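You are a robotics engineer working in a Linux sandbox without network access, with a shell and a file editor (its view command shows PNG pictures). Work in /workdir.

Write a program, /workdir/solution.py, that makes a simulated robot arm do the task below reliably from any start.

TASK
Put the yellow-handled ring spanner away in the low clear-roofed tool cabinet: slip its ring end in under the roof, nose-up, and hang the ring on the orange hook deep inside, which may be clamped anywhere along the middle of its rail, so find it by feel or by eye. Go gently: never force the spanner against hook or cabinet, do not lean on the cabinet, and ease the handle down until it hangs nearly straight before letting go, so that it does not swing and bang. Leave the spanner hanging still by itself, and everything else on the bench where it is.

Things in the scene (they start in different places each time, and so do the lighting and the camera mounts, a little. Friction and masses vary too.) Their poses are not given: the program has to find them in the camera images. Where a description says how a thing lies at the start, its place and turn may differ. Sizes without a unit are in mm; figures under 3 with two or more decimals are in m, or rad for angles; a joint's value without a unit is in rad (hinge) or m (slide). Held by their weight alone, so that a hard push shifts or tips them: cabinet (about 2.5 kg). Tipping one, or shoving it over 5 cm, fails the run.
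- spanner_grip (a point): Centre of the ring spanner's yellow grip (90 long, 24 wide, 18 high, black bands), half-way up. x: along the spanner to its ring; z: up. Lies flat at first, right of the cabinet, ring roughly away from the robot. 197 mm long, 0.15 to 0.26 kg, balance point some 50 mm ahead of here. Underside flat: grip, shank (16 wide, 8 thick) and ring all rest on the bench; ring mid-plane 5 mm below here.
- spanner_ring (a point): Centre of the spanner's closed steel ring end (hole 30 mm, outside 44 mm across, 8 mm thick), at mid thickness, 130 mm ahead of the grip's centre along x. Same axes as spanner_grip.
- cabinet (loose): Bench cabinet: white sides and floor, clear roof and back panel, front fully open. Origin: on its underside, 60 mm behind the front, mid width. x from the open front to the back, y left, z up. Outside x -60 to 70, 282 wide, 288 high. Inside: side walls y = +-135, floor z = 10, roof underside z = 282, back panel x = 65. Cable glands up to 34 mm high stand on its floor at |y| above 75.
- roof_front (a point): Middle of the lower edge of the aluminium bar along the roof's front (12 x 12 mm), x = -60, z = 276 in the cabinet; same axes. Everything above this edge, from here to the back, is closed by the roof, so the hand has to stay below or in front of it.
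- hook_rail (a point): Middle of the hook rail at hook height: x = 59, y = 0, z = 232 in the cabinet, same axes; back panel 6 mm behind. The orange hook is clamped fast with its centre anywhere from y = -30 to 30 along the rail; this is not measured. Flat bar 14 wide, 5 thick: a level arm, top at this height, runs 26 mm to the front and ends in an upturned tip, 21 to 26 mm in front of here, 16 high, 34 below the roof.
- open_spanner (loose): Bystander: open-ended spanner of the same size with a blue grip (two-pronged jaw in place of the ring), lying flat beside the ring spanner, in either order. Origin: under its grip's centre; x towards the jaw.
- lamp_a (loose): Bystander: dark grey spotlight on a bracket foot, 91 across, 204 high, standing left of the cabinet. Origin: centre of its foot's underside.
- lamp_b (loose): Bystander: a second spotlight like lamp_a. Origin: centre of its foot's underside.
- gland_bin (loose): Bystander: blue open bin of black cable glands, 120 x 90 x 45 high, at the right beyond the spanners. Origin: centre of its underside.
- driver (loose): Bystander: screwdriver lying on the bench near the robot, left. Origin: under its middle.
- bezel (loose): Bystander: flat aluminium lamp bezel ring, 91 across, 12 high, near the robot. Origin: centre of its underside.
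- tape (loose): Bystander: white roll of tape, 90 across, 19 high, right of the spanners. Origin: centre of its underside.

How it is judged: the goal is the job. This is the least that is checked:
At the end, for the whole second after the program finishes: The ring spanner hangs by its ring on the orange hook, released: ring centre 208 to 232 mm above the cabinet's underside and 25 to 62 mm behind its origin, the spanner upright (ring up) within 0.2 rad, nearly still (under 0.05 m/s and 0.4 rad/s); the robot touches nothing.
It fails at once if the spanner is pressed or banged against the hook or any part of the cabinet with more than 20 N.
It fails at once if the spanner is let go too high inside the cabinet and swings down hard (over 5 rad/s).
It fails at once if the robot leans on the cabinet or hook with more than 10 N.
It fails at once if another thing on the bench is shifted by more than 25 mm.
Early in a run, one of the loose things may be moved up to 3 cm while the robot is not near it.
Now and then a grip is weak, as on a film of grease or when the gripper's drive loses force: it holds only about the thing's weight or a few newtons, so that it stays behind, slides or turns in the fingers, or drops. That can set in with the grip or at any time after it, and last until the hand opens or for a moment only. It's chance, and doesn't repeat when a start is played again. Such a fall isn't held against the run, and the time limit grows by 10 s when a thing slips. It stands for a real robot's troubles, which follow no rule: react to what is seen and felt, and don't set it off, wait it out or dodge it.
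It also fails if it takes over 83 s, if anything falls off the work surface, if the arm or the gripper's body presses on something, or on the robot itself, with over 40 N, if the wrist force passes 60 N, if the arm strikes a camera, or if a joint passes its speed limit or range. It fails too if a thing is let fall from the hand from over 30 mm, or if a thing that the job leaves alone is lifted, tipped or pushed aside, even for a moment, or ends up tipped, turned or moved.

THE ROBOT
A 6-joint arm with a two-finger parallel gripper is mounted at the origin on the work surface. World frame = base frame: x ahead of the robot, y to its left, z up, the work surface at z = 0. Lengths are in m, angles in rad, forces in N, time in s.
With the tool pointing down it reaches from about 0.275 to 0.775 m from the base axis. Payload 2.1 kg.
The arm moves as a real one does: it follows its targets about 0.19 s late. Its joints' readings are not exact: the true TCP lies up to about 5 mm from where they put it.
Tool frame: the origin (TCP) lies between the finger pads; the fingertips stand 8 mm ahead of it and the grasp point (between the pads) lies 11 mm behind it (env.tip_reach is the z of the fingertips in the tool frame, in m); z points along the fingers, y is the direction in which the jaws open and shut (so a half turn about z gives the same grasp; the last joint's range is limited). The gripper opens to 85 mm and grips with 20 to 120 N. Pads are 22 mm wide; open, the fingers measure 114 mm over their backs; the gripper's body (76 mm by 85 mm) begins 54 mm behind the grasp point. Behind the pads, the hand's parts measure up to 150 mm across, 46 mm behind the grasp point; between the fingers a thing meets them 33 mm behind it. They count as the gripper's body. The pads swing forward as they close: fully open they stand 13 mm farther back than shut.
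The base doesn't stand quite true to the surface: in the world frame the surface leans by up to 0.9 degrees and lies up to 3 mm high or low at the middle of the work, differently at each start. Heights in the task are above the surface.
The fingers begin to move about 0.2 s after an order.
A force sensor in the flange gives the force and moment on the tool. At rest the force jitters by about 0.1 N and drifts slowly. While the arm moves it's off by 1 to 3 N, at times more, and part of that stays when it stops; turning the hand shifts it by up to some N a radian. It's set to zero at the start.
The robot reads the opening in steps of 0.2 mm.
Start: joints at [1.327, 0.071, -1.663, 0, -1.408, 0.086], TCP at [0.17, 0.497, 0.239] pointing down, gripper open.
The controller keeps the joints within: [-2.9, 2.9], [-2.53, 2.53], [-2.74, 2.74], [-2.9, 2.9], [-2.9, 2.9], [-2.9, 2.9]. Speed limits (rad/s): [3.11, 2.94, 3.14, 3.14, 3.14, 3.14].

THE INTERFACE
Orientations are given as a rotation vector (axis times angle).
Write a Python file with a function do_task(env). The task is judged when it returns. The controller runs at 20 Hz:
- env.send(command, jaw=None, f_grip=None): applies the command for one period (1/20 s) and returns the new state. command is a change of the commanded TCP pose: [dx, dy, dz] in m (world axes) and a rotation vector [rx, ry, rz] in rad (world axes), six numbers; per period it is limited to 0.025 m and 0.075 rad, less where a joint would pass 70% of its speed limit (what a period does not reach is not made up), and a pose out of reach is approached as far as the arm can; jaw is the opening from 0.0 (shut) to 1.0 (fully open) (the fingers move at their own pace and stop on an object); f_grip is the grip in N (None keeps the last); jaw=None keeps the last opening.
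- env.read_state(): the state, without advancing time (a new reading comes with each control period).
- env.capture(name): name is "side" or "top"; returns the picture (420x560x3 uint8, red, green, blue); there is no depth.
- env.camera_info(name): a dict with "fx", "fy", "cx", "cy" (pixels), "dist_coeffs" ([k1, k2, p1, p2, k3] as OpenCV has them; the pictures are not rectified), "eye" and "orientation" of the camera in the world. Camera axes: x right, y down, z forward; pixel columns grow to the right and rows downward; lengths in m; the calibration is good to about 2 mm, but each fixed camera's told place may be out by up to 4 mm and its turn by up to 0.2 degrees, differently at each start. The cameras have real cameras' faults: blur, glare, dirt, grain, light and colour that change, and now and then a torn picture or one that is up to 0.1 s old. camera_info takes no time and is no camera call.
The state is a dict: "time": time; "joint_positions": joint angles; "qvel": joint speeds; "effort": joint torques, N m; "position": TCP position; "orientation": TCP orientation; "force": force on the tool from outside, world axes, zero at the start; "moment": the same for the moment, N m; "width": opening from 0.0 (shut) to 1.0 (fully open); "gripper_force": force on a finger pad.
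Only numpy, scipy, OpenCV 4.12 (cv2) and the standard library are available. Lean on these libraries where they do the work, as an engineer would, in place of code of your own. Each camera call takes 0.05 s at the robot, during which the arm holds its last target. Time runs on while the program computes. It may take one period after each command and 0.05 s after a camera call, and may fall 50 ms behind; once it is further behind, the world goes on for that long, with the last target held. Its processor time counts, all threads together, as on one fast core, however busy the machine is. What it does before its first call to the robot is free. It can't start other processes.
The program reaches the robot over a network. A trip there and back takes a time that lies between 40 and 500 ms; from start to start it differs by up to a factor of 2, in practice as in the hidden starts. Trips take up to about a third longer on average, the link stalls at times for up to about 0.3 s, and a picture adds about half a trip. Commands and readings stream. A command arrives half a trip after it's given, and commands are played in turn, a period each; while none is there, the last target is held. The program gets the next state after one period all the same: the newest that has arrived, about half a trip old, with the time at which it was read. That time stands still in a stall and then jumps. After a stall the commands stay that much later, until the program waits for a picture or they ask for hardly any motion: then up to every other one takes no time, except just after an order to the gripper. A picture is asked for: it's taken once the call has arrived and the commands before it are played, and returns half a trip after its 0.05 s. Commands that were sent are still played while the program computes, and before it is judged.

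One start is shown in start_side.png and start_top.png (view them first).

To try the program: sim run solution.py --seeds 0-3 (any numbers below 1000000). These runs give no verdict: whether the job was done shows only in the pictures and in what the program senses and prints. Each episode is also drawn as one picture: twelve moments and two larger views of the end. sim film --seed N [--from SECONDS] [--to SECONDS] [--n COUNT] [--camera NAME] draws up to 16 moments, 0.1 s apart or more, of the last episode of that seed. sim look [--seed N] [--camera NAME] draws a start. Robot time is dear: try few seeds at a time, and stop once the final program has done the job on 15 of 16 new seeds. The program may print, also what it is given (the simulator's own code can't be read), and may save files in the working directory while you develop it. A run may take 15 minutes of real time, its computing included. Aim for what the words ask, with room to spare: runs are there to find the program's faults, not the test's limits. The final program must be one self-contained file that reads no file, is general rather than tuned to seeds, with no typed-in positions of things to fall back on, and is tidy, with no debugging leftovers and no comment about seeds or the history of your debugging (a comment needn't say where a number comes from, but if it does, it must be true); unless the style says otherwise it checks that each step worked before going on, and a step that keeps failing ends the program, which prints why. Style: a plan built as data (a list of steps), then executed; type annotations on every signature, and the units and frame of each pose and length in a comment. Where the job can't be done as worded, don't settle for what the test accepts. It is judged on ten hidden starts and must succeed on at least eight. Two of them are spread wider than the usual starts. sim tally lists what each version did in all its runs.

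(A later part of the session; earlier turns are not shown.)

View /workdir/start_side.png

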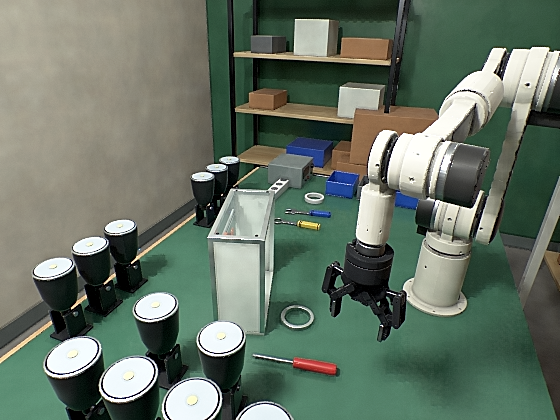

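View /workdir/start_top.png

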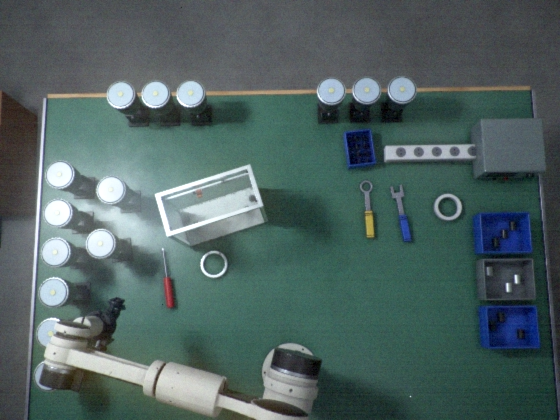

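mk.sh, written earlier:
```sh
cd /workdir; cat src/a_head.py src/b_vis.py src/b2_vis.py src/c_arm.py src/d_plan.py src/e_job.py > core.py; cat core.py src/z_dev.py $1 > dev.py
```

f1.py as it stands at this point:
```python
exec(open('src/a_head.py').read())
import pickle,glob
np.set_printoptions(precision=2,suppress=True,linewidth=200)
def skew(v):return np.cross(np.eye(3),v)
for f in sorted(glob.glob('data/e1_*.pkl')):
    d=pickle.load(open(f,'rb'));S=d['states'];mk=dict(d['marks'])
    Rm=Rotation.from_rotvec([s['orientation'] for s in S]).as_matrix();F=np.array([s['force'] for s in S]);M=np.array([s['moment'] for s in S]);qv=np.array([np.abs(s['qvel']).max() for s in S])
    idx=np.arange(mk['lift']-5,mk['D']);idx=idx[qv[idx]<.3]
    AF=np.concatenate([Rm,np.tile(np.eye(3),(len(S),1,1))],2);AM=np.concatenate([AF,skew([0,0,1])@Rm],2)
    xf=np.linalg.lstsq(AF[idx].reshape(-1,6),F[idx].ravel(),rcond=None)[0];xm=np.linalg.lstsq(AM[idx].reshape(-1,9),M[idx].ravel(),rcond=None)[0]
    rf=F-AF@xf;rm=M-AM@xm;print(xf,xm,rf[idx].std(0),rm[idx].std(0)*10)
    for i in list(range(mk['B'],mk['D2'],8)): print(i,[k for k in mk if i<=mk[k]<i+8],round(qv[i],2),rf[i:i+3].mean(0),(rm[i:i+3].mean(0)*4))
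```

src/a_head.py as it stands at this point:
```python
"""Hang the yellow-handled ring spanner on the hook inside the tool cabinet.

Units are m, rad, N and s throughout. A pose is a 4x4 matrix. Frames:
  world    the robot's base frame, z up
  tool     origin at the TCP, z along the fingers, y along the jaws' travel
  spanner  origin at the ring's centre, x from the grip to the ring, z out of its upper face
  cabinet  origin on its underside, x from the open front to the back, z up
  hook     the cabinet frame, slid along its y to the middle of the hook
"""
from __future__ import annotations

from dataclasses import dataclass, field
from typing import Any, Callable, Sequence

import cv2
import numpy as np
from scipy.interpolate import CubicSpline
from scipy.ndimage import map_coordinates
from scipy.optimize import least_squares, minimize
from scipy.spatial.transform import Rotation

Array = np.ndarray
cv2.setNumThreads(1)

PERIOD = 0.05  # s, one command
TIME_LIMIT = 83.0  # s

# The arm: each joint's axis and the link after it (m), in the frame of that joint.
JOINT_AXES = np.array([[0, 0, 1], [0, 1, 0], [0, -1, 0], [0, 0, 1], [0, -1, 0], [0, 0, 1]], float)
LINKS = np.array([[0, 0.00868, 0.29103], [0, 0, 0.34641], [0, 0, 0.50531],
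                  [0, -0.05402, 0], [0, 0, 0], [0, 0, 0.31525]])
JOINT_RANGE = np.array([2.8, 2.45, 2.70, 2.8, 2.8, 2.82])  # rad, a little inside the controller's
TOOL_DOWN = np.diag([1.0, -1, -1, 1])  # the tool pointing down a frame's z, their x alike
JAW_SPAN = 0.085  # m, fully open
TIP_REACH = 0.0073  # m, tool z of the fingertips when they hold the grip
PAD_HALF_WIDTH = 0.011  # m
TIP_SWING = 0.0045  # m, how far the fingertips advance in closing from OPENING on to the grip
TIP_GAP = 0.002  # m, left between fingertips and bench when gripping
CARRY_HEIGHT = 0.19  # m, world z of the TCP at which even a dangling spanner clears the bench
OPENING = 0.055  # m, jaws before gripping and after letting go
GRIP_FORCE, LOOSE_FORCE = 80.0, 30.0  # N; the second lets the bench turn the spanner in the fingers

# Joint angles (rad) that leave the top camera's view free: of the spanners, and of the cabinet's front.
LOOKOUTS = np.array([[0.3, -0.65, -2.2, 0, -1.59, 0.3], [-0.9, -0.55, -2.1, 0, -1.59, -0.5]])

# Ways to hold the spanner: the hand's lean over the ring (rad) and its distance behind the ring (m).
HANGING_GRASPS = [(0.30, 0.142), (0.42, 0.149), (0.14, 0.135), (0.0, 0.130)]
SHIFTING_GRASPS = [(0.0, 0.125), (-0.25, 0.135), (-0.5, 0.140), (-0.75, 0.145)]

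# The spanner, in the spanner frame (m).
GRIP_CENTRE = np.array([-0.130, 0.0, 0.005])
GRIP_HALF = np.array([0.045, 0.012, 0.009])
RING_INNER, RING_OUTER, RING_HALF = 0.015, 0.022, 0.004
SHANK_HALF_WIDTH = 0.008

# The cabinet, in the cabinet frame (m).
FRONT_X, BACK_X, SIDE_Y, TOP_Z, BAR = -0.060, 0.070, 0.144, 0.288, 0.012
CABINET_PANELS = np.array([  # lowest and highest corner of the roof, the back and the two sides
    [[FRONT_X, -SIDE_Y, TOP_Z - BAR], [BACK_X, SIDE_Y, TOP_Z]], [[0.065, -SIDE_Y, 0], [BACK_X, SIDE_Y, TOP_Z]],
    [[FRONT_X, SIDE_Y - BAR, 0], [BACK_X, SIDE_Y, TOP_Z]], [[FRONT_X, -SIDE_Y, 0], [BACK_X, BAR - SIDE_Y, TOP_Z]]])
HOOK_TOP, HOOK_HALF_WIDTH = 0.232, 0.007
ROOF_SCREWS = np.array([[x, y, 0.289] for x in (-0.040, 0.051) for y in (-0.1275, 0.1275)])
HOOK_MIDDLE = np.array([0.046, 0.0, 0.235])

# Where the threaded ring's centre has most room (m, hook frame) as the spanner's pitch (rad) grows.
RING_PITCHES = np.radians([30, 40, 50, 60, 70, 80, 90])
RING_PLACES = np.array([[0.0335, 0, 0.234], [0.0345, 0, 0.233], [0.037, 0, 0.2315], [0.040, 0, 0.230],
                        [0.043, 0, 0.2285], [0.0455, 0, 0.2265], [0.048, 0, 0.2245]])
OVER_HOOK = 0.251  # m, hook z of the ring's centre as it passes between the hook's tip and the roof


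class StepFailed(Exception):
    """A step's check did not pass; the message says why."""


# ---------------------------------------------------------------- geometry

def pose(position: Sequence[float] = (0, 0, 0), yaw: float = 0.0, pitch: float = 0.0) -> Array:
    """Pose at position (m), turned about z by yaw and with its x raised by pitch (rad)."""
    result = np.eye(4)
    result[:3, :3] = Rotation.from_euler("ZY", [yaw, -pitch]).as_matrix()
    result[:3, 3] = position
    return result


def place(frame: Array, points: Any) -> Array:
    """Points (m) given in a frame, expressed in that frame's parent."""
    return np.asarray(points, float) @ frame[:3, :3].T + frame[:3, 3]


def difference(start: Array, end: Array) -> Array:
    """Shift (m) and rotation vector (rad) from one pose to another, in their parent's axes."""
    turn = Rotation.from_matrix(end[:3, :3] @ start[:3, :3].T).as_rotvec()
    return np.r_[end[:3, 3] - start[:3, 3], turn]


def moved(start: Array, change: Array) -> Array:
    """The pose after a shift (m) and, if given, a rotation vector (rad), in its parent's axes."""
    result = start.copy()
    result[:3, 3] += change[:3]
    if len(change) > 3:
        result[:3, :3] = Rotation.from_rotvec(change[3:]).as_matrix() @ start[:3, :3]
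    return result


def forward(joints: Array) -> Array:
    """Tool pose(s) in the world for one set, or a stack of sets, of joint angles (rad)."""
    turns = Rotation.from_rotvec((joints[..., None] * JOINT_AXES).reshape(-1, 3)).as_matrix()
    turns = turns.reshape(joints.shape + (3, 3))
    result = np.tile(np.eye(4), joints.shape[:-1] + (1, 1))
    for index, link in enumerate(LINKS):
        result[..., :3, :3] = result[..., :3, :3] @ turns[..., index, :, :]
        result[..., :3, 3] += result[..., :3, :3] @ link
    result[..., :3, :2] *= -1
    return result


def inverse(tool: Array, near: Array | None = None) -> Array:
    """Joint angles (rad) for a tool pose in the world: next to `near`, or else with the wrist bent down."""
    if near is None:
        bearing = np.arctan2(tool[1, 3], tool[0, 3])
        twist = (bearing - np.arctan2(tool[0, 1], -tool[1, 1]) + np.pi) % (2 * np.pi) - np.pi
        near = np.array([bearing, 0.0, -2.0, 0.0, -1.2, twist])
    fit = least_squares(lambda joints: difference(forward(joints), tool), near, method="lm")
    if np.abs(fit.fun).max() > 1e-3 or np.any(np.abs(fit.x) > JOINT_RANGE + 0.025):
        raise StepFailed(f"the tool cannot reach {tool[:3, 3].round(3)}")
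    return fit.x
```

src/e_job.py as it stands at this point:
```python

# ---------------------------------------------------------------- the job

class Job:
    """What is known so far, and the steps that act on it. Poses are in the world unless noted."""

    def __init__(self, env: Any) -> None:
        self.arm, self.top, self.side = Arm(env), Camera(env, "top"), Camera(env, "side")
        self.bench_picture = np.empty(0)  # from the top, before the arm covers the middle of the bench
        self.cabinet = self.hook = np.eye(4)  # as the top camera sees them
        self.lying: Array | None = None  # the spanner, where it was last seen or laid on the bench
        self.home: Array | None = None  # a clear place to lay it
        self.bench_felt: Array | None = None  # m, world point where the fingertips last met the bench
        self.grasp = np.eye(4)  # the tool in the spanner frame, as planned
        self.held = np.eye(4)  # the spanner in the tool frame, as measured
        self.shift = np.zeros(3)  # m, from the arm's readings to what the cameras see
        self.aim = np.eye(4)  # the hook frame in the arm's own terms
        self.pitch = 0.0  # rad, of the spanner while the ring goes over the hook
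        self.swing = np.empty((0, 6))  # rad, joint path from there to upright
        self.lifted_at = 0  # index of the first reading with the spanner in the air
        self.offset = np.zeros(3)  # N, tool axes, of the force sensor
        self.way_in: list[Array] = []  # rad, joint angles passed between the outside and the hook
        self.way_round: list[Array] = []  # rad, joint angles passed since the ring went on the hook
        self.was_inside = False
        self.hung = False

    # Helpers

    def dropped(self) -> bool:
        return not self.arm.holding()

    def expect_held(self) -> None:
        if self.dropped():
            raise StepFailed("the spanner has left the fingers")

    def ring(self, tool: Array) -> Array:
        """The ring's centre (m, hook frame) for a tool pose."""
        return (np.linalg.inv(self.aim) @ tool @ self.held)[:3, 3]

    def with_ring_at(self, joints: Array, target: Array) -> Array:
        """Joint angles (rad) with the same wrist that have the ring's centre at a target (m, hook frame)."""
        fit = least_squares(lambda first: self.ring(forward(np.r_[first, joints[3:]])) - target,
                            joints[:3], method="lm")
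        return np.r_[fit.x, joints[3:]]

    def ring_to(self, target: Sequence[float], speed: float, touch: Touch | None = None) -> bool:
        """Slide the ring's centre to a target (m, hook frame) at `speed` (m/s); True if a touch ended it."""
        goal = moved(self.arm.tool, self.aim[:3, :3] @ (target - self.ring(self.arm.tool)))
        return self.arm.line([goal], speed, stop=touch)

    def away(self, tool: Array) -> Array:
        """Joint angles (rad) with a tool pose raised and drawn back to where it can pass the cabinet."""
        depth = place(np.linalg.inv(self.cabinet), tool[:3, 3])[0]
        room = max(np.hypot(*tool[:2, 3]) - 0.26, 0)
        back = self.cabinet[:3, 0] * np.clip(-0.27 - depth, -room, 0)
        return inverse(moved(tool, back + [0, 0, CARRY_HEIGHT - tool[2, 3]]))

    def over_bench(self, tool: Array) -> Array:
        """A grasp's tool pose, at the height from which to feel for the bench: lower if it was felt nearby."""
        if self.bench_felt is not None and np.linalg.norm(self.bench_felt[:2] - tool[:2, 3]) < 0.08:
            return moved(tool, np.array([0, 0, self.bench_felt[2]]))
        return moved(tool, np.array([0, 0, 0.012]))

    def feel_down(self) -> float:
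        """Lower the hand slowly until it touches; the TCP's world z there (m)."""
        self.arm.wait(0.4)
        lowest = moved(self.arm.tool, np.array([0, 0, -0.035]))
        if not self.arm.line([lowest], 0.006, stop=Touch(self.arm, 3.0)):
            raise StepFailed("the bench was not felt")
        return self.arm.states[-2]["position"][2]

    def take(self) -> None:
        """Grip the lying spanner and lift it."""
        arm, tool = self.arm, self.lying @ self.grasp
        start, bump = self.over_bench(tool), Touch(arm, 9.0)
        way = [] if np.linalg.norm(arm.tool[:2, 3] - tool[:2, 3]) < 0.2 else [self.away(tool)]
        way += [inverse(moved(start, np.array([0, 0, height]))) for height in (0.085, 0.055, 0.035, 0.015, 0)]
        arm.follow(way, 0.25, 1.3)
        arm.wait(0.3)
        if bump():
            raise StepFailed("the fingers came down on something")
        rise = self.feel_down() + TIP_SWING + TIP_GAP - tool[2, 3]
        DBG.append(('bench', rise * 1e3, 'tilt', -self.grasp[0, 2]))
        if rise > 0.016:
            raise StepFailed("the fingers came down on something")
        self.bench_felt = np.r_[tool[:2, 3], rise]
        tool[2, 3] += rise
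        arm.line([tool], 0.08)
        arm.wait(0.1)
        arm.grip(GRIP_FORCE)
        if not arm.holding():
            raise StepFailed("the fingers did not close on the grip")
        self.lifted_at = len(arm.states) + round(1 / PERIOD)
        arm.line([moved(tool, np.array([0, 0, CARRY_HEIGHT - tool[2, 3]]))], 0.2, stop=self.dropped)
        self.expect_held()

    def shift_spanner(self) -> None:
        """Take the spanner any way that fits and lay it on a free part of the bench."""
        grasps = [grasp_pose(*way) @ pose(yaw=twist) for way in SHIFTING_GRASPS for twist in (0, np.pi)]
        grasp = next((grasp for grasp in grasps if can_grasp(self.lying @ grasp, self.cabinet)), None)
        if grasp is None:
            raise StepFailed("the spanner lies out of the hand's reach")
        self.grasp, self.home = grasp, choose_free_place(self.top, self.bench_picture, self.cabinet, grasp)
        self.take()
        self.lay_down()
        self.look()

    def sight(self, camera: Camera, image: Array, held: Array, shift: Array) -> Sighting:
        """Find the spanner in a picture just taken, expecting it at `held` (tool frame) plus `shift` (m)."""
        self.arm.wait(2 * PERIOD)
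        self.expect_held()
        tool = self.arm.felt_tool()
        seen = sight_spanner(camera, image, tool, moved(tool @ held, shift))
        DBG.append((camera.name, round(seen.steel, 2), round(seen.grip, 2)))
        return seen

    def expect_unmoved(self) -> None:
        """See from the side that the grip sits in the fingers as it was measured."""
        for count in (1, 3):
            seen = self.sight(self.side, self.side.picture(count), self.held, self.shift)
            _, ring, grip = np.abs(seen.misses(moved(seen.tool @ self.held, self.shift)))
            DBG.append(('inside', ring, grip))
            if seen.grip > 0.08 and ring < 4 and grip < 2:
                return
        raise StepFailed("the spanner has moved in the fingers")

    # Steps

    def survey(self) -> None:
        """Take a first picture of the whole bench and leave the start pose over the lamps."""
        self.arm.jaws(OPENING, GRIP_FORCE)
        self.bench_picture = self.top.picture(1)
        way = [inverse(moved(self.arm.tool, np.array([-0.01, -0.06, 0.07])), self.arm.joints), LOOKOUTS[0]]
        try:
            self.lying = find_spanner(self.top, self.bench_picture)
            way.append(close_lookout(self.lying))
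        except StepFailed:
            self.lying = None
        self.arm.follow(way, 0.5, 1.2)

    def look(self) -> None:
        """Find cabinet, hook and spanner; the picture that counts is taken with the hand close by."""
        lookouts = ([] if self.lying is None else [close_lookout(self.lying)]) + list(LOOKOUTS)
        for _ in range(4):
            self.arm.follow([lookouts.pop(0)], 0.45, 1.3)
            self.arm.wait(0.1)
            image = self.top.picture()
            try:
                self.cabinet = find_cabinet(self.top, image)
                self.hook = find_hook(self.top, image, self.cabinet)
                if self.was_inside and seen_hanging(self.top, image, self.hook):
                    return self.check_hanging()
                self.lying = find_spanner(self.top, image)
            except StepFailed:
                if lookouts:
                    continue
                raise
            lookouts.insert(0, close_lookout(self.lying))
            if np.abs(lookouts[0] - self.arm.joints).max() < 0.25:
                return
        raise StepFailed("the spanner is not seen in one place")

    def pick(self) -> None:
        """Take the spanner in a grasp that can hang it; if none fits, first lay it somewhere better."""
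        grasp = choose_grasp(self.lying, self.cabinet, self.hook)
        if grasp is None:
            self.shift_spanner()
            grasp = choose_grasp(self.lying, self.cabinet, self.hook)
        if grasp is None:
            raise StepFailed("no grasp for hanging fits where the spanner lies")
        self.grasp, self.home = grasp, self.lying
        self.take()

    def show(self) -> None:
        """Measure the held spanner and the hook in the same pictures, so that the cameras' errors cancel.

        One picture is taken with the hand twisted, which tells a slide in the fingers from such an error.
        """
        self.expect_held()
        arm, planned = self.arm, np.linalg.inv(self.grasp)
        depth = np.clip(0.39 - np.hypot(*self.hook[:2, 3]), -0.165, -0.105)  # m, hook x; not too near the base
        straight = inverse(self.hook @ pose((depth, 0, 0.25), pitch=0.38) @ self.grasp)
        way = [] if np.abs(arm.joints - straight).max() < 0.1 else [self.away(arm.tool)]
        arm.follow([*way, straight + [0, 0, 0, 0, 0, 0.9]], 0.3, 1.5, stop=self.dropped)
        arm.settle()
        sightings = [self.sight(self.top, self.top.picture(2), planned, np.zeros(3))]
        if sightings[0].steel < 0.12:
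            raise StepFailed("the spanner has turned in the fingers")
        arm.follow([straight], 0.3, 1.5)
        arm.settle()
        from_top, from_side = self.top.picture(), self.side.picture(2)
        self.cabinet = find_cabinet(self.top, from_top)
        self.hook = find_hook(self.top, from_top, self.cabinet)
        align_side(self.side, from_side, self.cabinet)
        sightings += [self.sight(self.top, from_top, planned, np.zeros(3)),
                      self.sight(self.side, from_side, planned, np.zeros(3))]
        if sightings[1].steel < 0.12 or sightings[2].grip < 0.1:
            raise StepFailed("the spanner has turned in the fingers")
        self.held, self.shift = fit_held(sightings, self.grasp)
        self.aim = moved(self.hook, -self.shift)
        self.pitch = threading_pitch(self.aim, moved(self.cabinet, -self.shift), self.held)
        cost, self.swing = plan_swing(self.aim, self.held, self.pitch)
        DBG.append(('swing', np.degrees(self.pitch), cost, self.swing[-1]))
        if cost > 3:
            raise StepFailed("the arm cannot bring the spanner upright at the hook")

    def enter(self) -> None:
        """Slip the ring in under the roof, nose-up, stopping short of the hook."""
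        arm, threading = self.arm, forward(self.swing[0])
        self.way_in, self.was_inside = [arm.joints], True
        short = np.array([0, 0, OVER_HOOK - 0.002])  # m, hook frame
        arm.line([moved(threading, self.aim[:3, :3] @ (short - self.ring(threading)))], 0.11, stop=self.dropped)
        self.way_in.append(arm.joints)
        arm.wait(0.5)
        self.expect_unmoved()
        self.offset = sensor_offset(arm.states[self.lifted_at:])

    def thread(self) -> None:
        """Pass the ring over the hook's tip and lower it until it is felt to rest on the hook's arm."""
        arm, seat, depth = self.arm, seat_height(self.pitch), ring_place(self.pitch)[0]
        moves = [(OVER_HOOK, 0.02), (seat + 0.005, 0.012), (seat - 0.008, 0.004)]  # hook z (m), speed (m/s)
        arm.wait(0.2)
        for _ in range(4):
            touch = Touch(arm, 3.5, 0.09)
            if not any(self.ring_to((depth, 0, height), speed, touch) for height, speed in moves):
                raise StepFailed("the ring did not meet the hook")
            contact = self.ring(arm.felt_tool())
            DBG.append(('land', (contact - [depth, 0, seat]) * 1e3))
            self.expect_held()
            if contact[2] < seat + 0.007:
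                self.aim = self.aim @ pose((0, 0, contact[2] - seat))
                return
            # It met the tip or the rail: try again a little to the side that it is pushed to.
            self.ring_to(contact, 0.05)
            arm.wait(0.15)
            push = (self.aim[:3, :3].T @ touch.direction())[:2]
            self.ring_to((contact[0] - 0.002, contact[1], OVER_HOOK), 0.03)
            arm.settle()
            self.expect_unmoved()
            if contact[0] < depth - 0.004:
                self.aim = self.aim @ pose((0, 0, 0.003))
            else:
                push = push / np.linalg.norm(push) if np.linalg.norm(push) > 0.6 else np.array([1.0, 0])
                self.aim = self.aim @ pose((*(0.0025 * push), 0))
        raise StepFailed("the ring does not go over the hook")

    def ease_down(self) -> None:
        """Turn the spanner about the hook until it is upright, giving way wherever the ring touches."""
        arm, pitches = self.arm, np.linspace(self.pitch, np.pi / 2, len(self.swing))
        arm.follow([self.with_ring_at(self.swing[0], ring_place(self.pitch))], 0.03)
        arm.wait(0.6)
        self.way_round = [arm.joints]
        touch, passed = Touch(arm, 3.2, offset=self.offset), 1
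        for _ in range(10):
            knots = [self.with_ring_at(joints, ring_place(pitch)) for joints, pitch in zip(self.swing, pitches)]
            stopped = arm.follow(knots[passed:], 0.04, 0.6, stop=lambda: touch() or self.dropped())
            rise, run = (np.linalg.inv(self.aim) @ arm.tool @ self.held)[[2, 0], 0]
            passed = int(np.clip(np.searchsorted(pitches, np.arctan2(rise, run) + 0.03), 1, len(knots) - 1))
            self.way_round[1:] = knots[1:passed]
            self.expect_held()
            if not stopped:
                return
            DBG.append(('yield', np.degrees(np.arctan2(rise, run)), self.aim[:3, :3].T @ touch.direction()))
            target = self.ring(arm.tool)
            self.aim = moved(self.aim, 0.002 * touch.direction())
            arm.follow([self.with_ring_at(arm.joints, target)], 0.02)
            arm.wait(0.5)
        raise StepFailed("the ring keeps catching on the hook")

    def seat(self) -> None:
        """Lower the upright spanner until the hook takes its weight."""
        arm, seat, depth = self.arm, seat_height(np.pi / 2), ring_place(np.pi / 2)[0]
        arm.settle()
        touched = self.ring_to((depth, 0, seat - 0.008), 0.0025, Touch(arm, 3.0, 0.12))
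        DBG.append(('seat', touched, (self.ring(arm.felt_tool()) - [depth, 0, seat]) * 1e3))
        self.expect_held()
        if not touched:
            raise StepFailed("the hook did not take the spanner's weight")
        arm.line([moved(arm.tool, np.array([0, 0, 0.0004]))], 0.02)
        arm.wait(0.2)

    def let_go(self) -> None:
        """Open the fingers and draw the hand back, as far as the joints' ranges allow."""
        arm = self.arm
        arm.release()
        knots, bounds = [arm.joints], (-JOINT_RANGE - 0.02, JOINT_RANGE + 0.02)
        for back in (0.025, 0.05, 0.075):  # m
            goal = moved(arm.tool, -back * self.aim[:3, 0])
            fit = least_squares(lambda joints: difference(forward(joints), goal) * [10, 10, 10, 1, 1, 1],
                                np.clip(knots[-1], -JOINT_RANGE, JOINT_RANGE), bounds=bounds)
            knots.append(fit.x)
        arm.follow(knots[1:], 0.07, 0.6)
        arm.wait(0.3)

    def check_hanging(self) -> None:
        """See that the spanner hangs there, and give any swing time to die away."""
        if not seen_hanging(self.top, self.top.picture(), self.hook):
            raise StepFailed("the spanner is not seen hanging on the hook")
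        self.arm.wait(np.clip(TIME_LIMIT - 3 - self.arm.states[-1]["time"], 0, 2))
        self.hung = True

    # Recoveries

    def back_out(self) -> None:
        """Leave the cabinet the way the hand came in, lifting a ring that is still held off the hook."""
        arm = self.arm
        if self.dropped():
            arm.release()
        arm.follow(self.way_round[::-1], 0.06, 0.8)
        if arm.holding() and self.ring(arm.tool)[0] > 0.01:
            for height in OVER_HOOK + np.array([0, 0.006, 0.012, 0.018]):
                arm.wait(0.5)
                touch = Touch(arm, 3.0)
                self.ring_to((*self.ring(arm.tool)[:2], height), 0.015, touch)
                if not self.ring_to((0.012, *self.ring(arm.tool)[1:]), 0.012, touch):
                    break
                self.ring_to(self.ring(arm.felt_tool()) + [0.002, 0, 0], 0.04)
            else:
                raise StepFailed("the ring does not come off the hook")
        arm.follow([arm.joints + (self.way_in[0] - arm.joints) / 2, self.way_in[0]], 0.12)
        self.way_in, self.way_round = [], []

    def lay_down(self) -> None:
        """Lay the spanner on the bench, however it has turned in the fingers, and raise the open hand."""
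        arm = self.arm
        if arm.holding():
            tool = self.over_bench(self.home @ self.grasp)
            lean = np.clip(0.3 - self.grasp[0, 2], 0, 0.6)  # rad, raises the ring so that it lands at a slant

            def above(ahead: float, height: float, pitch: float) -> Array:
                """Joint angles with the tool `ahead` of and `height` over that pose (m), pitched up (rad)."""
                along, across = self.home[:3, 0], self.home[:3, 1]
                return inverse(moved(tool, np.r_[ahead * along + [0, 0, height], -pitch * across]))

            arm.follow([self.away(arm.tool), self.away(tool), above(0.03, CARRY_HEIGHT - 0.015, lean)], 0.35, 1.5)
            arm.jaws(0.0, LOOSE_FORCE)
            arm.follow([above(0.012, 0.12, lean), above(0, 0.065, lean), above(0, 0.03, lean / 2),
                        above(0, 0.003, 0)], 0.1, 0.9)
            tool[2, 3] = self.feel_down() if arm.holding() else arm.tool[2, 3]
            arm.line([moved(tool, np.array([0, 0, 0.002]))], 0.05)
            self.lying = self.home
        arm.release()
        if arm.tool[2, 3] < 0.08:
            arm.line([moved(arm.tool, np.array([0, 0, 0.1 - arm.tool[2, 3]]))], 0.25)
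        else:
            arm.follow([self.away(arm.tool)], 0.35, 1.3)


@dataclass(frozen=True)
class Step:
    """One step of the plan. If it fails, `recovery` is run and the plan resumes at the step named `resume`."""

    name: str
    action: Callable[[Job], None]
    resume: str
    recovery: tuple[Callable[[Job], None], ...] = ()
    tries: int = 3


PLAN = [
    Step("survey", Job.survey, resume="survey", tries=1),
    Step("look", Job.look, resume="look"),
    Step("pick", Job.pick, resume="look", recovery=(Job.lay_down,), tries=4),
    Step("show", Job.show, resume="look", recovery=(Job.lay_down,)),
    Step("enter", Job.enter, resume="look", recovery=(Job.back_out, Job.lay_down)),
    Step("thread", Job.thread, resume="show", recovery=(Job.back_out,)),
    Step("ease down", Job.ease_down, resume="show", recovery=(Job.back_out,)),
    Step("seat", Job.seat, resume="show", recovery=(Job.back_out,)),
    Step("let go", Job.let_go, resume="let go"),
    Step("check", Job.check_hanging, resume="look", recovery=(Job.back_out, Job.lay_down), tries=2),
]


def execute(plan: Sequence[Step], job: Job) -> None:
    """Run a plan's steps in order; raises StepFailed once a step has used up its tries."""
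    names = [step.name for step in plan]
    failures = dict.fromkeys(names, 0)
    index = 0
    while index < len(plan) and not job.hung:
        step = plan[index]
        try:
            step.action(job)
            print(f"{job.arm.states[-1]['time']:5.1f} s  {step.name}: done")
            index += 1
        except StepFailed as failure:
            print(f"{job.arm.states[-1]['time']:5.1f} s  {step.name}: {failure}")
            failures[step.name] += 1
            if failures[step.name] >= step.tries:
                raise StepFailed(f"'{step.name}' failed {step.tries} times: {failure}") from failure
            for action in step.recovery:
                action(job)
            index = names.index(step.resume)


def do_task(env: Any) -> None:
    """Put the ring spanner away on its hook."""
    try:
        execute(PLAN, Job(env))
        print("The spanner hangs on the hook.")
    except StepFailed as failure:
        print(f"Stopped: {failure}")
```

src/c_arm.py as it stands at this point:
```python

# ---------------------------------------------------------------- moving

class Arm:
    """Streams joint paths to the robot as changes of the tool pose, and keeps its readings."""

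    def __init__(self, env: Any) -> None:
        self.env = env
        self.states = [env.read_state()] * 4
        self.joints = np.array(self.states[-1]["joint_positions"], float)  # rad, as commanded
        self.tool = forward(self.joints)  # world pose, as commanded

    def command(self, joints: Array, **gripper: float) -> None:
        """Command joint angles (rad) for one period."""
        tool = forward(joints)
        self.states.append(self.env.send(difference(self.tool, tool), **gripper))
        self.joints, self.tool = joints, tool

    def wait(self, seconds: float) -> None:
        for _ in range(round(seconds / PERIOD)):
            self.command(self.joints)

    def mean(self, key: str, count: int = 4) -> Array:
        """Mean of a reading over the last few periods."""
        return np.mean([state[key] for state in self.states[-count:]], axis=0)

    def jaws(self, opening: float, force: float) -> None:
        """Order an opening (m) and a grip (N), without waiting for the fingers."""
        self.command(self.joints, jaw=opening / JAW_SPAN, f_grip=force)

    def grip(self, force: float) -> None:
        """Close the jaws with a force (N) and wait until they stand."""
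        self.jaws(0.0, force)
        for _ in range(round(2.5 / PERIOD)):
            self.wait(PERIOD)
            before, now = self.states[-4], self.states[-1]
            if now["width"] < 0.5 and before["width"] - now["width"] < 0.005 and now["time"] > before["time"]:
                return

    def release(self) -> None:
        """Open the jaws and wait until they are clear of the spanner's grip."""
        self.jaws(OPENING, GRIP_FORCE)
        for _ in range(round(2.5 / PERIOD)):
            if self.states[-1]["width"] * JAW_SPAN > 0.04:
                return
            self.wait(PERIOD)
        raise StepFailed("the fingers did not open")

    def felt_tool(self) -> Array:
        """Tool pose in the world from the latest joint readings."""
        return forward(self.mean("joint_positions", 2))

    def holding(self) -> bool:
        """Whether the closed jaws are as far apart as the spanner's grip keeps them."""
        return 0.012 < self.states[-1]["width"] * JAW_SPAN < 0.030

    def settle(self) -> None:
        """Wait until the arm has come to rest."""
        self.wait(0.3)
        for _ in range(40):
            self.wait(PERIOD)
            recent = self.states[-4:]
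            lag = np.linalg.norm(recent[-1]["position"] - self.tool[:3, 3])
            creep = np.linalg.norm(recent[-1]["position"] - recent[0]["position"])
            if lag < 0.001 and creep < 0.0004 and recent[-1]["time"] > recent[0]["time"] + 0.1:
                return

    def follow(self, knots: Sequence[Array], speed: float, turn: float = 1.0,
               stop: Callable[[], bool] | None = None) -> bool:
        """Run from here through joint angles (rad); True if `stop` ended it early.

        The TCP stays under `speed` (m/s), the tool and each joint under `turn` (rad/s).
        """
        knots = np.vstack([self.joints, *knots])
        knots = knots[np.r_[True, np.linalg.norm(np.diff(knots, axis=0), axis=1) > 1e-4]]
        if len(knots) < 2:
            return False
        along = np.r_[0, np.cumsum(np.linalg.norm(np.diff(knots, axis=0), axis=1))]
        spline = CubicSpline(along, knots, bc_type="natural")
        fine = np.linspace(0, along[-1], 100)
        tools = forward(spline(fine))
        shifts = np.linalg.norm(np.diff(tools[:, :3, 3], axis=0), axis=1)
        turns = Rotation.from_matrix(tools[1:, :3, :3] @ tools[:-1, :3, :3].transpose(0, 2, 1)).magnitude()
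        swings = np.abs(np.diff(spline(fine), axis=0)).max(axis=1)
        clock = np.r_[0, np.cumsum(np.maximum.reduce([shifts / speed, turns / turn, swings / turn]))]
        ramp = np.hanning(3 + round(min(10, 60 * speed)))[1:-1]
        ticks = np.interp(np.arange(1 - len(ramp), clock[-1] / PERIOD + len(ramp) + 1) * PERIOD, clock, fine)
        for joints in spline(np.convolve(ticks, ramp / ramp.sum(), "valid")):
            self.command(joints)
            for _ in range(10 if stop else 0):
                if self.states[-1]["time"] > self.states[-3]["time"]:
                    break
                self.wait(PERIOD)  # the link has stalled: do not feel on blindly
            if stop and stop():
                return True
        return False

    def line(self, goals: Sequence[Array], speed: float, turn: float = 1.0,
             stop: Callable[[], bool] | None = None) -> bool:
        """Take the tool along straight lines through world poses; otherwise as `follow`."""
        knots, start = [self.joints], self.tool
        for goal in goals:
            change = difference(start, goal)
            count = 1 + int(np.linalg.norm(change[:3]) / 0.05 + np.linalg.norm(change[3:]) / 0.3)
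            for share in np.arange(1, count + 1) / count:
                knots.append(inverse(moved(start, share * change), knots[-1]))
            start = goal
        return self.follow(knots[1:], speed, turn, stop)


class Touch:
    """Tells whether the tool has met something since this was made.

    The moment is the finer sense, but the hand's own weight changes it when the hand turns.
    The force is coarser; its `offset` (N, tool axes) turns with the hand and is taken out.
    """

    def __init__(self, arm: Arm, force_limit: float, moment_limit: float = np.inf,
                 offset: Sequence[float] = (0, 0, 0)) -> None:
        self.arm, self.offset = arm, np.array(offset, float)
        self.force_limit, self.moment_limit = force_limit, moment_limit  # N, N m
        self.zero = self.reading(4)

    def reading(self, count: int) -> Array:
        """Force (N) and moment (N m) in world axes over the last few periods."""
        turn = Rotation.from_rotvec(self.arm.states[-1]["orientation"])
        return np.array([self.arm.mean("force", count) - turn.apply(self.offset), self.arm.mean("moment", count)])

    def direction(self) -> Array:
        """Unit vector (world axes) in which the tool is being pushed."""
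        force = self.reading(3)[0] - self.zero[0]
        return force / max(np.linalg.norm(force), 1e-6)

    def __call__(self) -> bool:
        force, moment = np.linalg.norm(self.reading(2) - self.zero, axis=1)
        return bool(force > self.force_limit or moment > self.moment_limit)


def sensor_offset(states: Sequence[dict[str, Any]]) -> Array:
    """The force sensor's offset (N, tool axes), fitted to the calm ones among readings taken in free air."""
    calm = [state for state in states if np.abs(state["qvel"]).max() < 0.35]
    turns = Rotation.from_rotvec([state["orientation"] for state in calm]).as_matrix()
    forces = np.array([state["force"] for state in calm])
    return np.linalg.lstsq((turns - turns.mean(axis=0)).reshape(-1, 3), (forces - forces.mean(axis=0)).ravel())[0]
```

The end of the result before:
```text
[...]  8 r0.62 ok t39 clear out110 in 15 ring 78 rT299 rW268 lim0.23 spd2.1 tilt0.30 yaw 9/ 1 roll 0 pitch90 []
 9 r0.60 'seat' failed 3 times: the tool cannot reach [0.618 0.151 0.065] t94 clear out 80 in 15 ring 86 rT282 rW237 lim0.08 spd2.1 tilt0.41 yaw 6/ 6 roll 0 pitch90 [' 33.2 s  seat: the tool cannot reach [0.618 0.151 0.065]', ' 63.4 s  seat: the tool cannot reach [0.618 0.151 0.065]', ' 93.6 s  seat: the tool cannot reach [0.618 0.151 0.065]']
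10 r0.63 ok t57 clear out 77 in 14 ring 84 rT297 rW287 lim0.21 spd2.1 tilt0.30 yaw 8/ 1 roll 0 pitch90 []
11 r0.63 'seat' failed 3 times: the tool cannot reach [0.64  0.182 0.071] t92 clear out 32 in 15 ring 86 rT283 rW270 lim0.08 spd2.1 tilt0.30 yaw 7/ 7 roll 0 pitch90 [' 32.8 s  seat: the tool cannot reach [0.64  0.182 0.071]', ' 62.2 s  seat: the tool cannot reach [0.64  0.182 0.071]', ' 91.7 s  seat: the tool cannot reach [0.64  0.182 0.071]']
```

```bash
cd /workdir; python3 - <<'E'
import re
s=open('src/a_head.py').read()
s=re.sub(r"JOINT_RANGE = .*\n","JOINT_LIMITS = np.array([2.9, 2.53, 2.74, 2.9, 2.9, 2.9]) - 0.01  # rad, either way\nJOINT_RANGE = JOINT_LIMITS - [0.1, 0.1, 0.035, 0.1, 0.1, 0.06]  # rad, for plans: leaves room to correct\n",s)
s=s.replace("JOINT_RANGE + 0.025","JOINT_LIMITS");open('src/a_head.py','w').write(s)
s=open('src/e_job.py').read()
s=s.replace(", 1.5)",", 1.3)").replace(", 1.5, stop",", 1.3, stop").replace("(-JOINT_RANGE - 0.02, JOINT_RANGE + 0.02)","(-JOINT_LIMITS, JOINT_LIMITS)").replace("np.clip(knots[-1], -JOINT_RANGE, JOINT_RANGE)","np.clip(knots[-1], *bounds)")
open('src/e_job.py','w').write(s)
s=open('src/c_arm.py').read()
s=s.replace("along[-1], 100)","along[-1], 200)");open('src/c_arm.py','w').write(s)
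E
sh mk.sh; export OMP_NUM_THREADS=1; for f in "" show seat; do echo == $f; python3 fake.py $f > f_$f.txt; cut -c1-200 f_$f.txt | awk '!/ ok /||/spd2.[2-9]|spd[3-9]|out *-?[0-9] |out 1[0-9] |ring *[0-9] |lim-|lim0.00|yaw1[1-9]|\[.+\]/'; awk '{print $4}' f_$f.txt | sort | uniq -c | tr '\n' ' '; done
```

```text
==
13 r0.57 ok t57 clear out 61 in 14 ring 38 rT271 rW236 lim0.12 spd2.3 tilt0.30 yaw 3/ 0 roll 0 pitch90 []
16 r0.50 ok t39 clear out 98 in 15 ring 35 rT257 rW164 lim-0.00 spd2.0 tilt0.30 yaw 4/ 1 roll 0 pitch90 []
29 r0.55 ok t57 clear out 42 in 14 ring 56 rT257 rW210 lim0.04 spd2.4 tilt0.30 yaw 2/ 0 roll 0 pitch90 []
 6 r0.51 ok t41 clear out 91 in 15 ring 35 rT271 rW243 lim-0.00 spd2.0 tilt0.41 yaw 3/ 2 roll 0 pitch90 []
      4 t38      23 t39      19 t40      20 t41       3 t42       3 t57 == show
13 r0.57 ok t78 clear out 61 in 14 ring 38 rT271 rW237 lim0.12 spd2.3 tilt0.30 yaw 3/ 0 roll 0 pitch90 []
15 r0.65 ok t65 clear out 78 in 14 ring  7 rT299 rW276 lim0.11 spd2.0 tilt0.30 yaw 1/ 0 roll 0 pitch90 []
16 r0.50 ok t62 clear out 98 in 14 ring 34 rT253 rW164 lim-0.00 spd2.0 tilt0.30 yaw 4/ 1 roll 0 pitch90 []
18 r0.57 ok t65 clear out 60 in 14 ring  0 rT297 rW258 lim0.07 spd2.0 tilt0.30 yaw 1/ 0 roll 0 pitch90 []
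29 r0.55 ok t78 clear out 42 in 14 ring 56 rT255 rW210 lim0.04 spd2.4 tilt0.30 yaw 2/ 0 roll 0 pitch90 []
40 r0.63 ok t66 clear out 70 in 14 ring  6 rT298 rW299 lim0.05 spd2.1 tilt0.30 yaw 6/ 6 roll 0 pitch90 []
47 r0.59 ok t65 clear out 57 in 14 ring  0 rT293 rW237 lim0.10 spd2.0 tilt0.30 yaw 1/ 0 roll 0 pitch90 []
49 r0.55 ok t61 clear out 31 in 22 ring 64 rT255 rW157 lim-0.06 spd2.0 tilt-0.00 yaw 1/ 0 roll 0 pitch90 []
63 r0.51 ok t63 clear out 76 in 15 ring  6 rT254 rW194 lim0.01 spd2.0 tilt0.41 yaw10/ 0 roll 0 pitch90 []
65 r0.51 ok t64 clear out 91 in 14 ring  9 rT238 rW234 lim0.04 spd2.0 tilt0.30 yaw 7/ 7 roll 1 pitch90 []
 6 r0.51 ok t64 clear out 82 in 15 ring  8 rT227 rW242 lim-0.00 spd2.0 tilt0.41 yaw 3/ 3 roll 0 pitch90 []
      1 t58       3 t59       2 t60      15 t61      14 t62      12 t63       8 t64      12 t65       2 t66       2 t78       1 t79 == seat
13 r0.57 ok t85 clear out 61 in 14 ring 38 rT271 rW236 lim0.12 spd2.3 tilt0.30 yaw 3/ 0 roll 0 pitch90 []
16 r0.50 ok t69 clear out 98 in 15 ring 35 rT257 rW164 lim-0.00 spd2.0 tilt0.30 yaw 4/ 1 roll 0 pitch90 []
29 r0.55 ok t85 clear out 42 in 14 ring 56 rT257 rW210 lim0.04 spd2.4 tilt0.30 yaw 2/ 0 roll 0 pitch90 []
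 6 r0.51 ok t73 clear out 91 in 15 ring 35 rT271 rW243 lim-0.00 spd2.0 tilt0.41 yaw 3/ 2 roll 0 pitch90 []
      2 t68       6 t69      26 t70       3 t71      13 t72       7 t73      10 t74       2 t75       2 t85       1 t86
```

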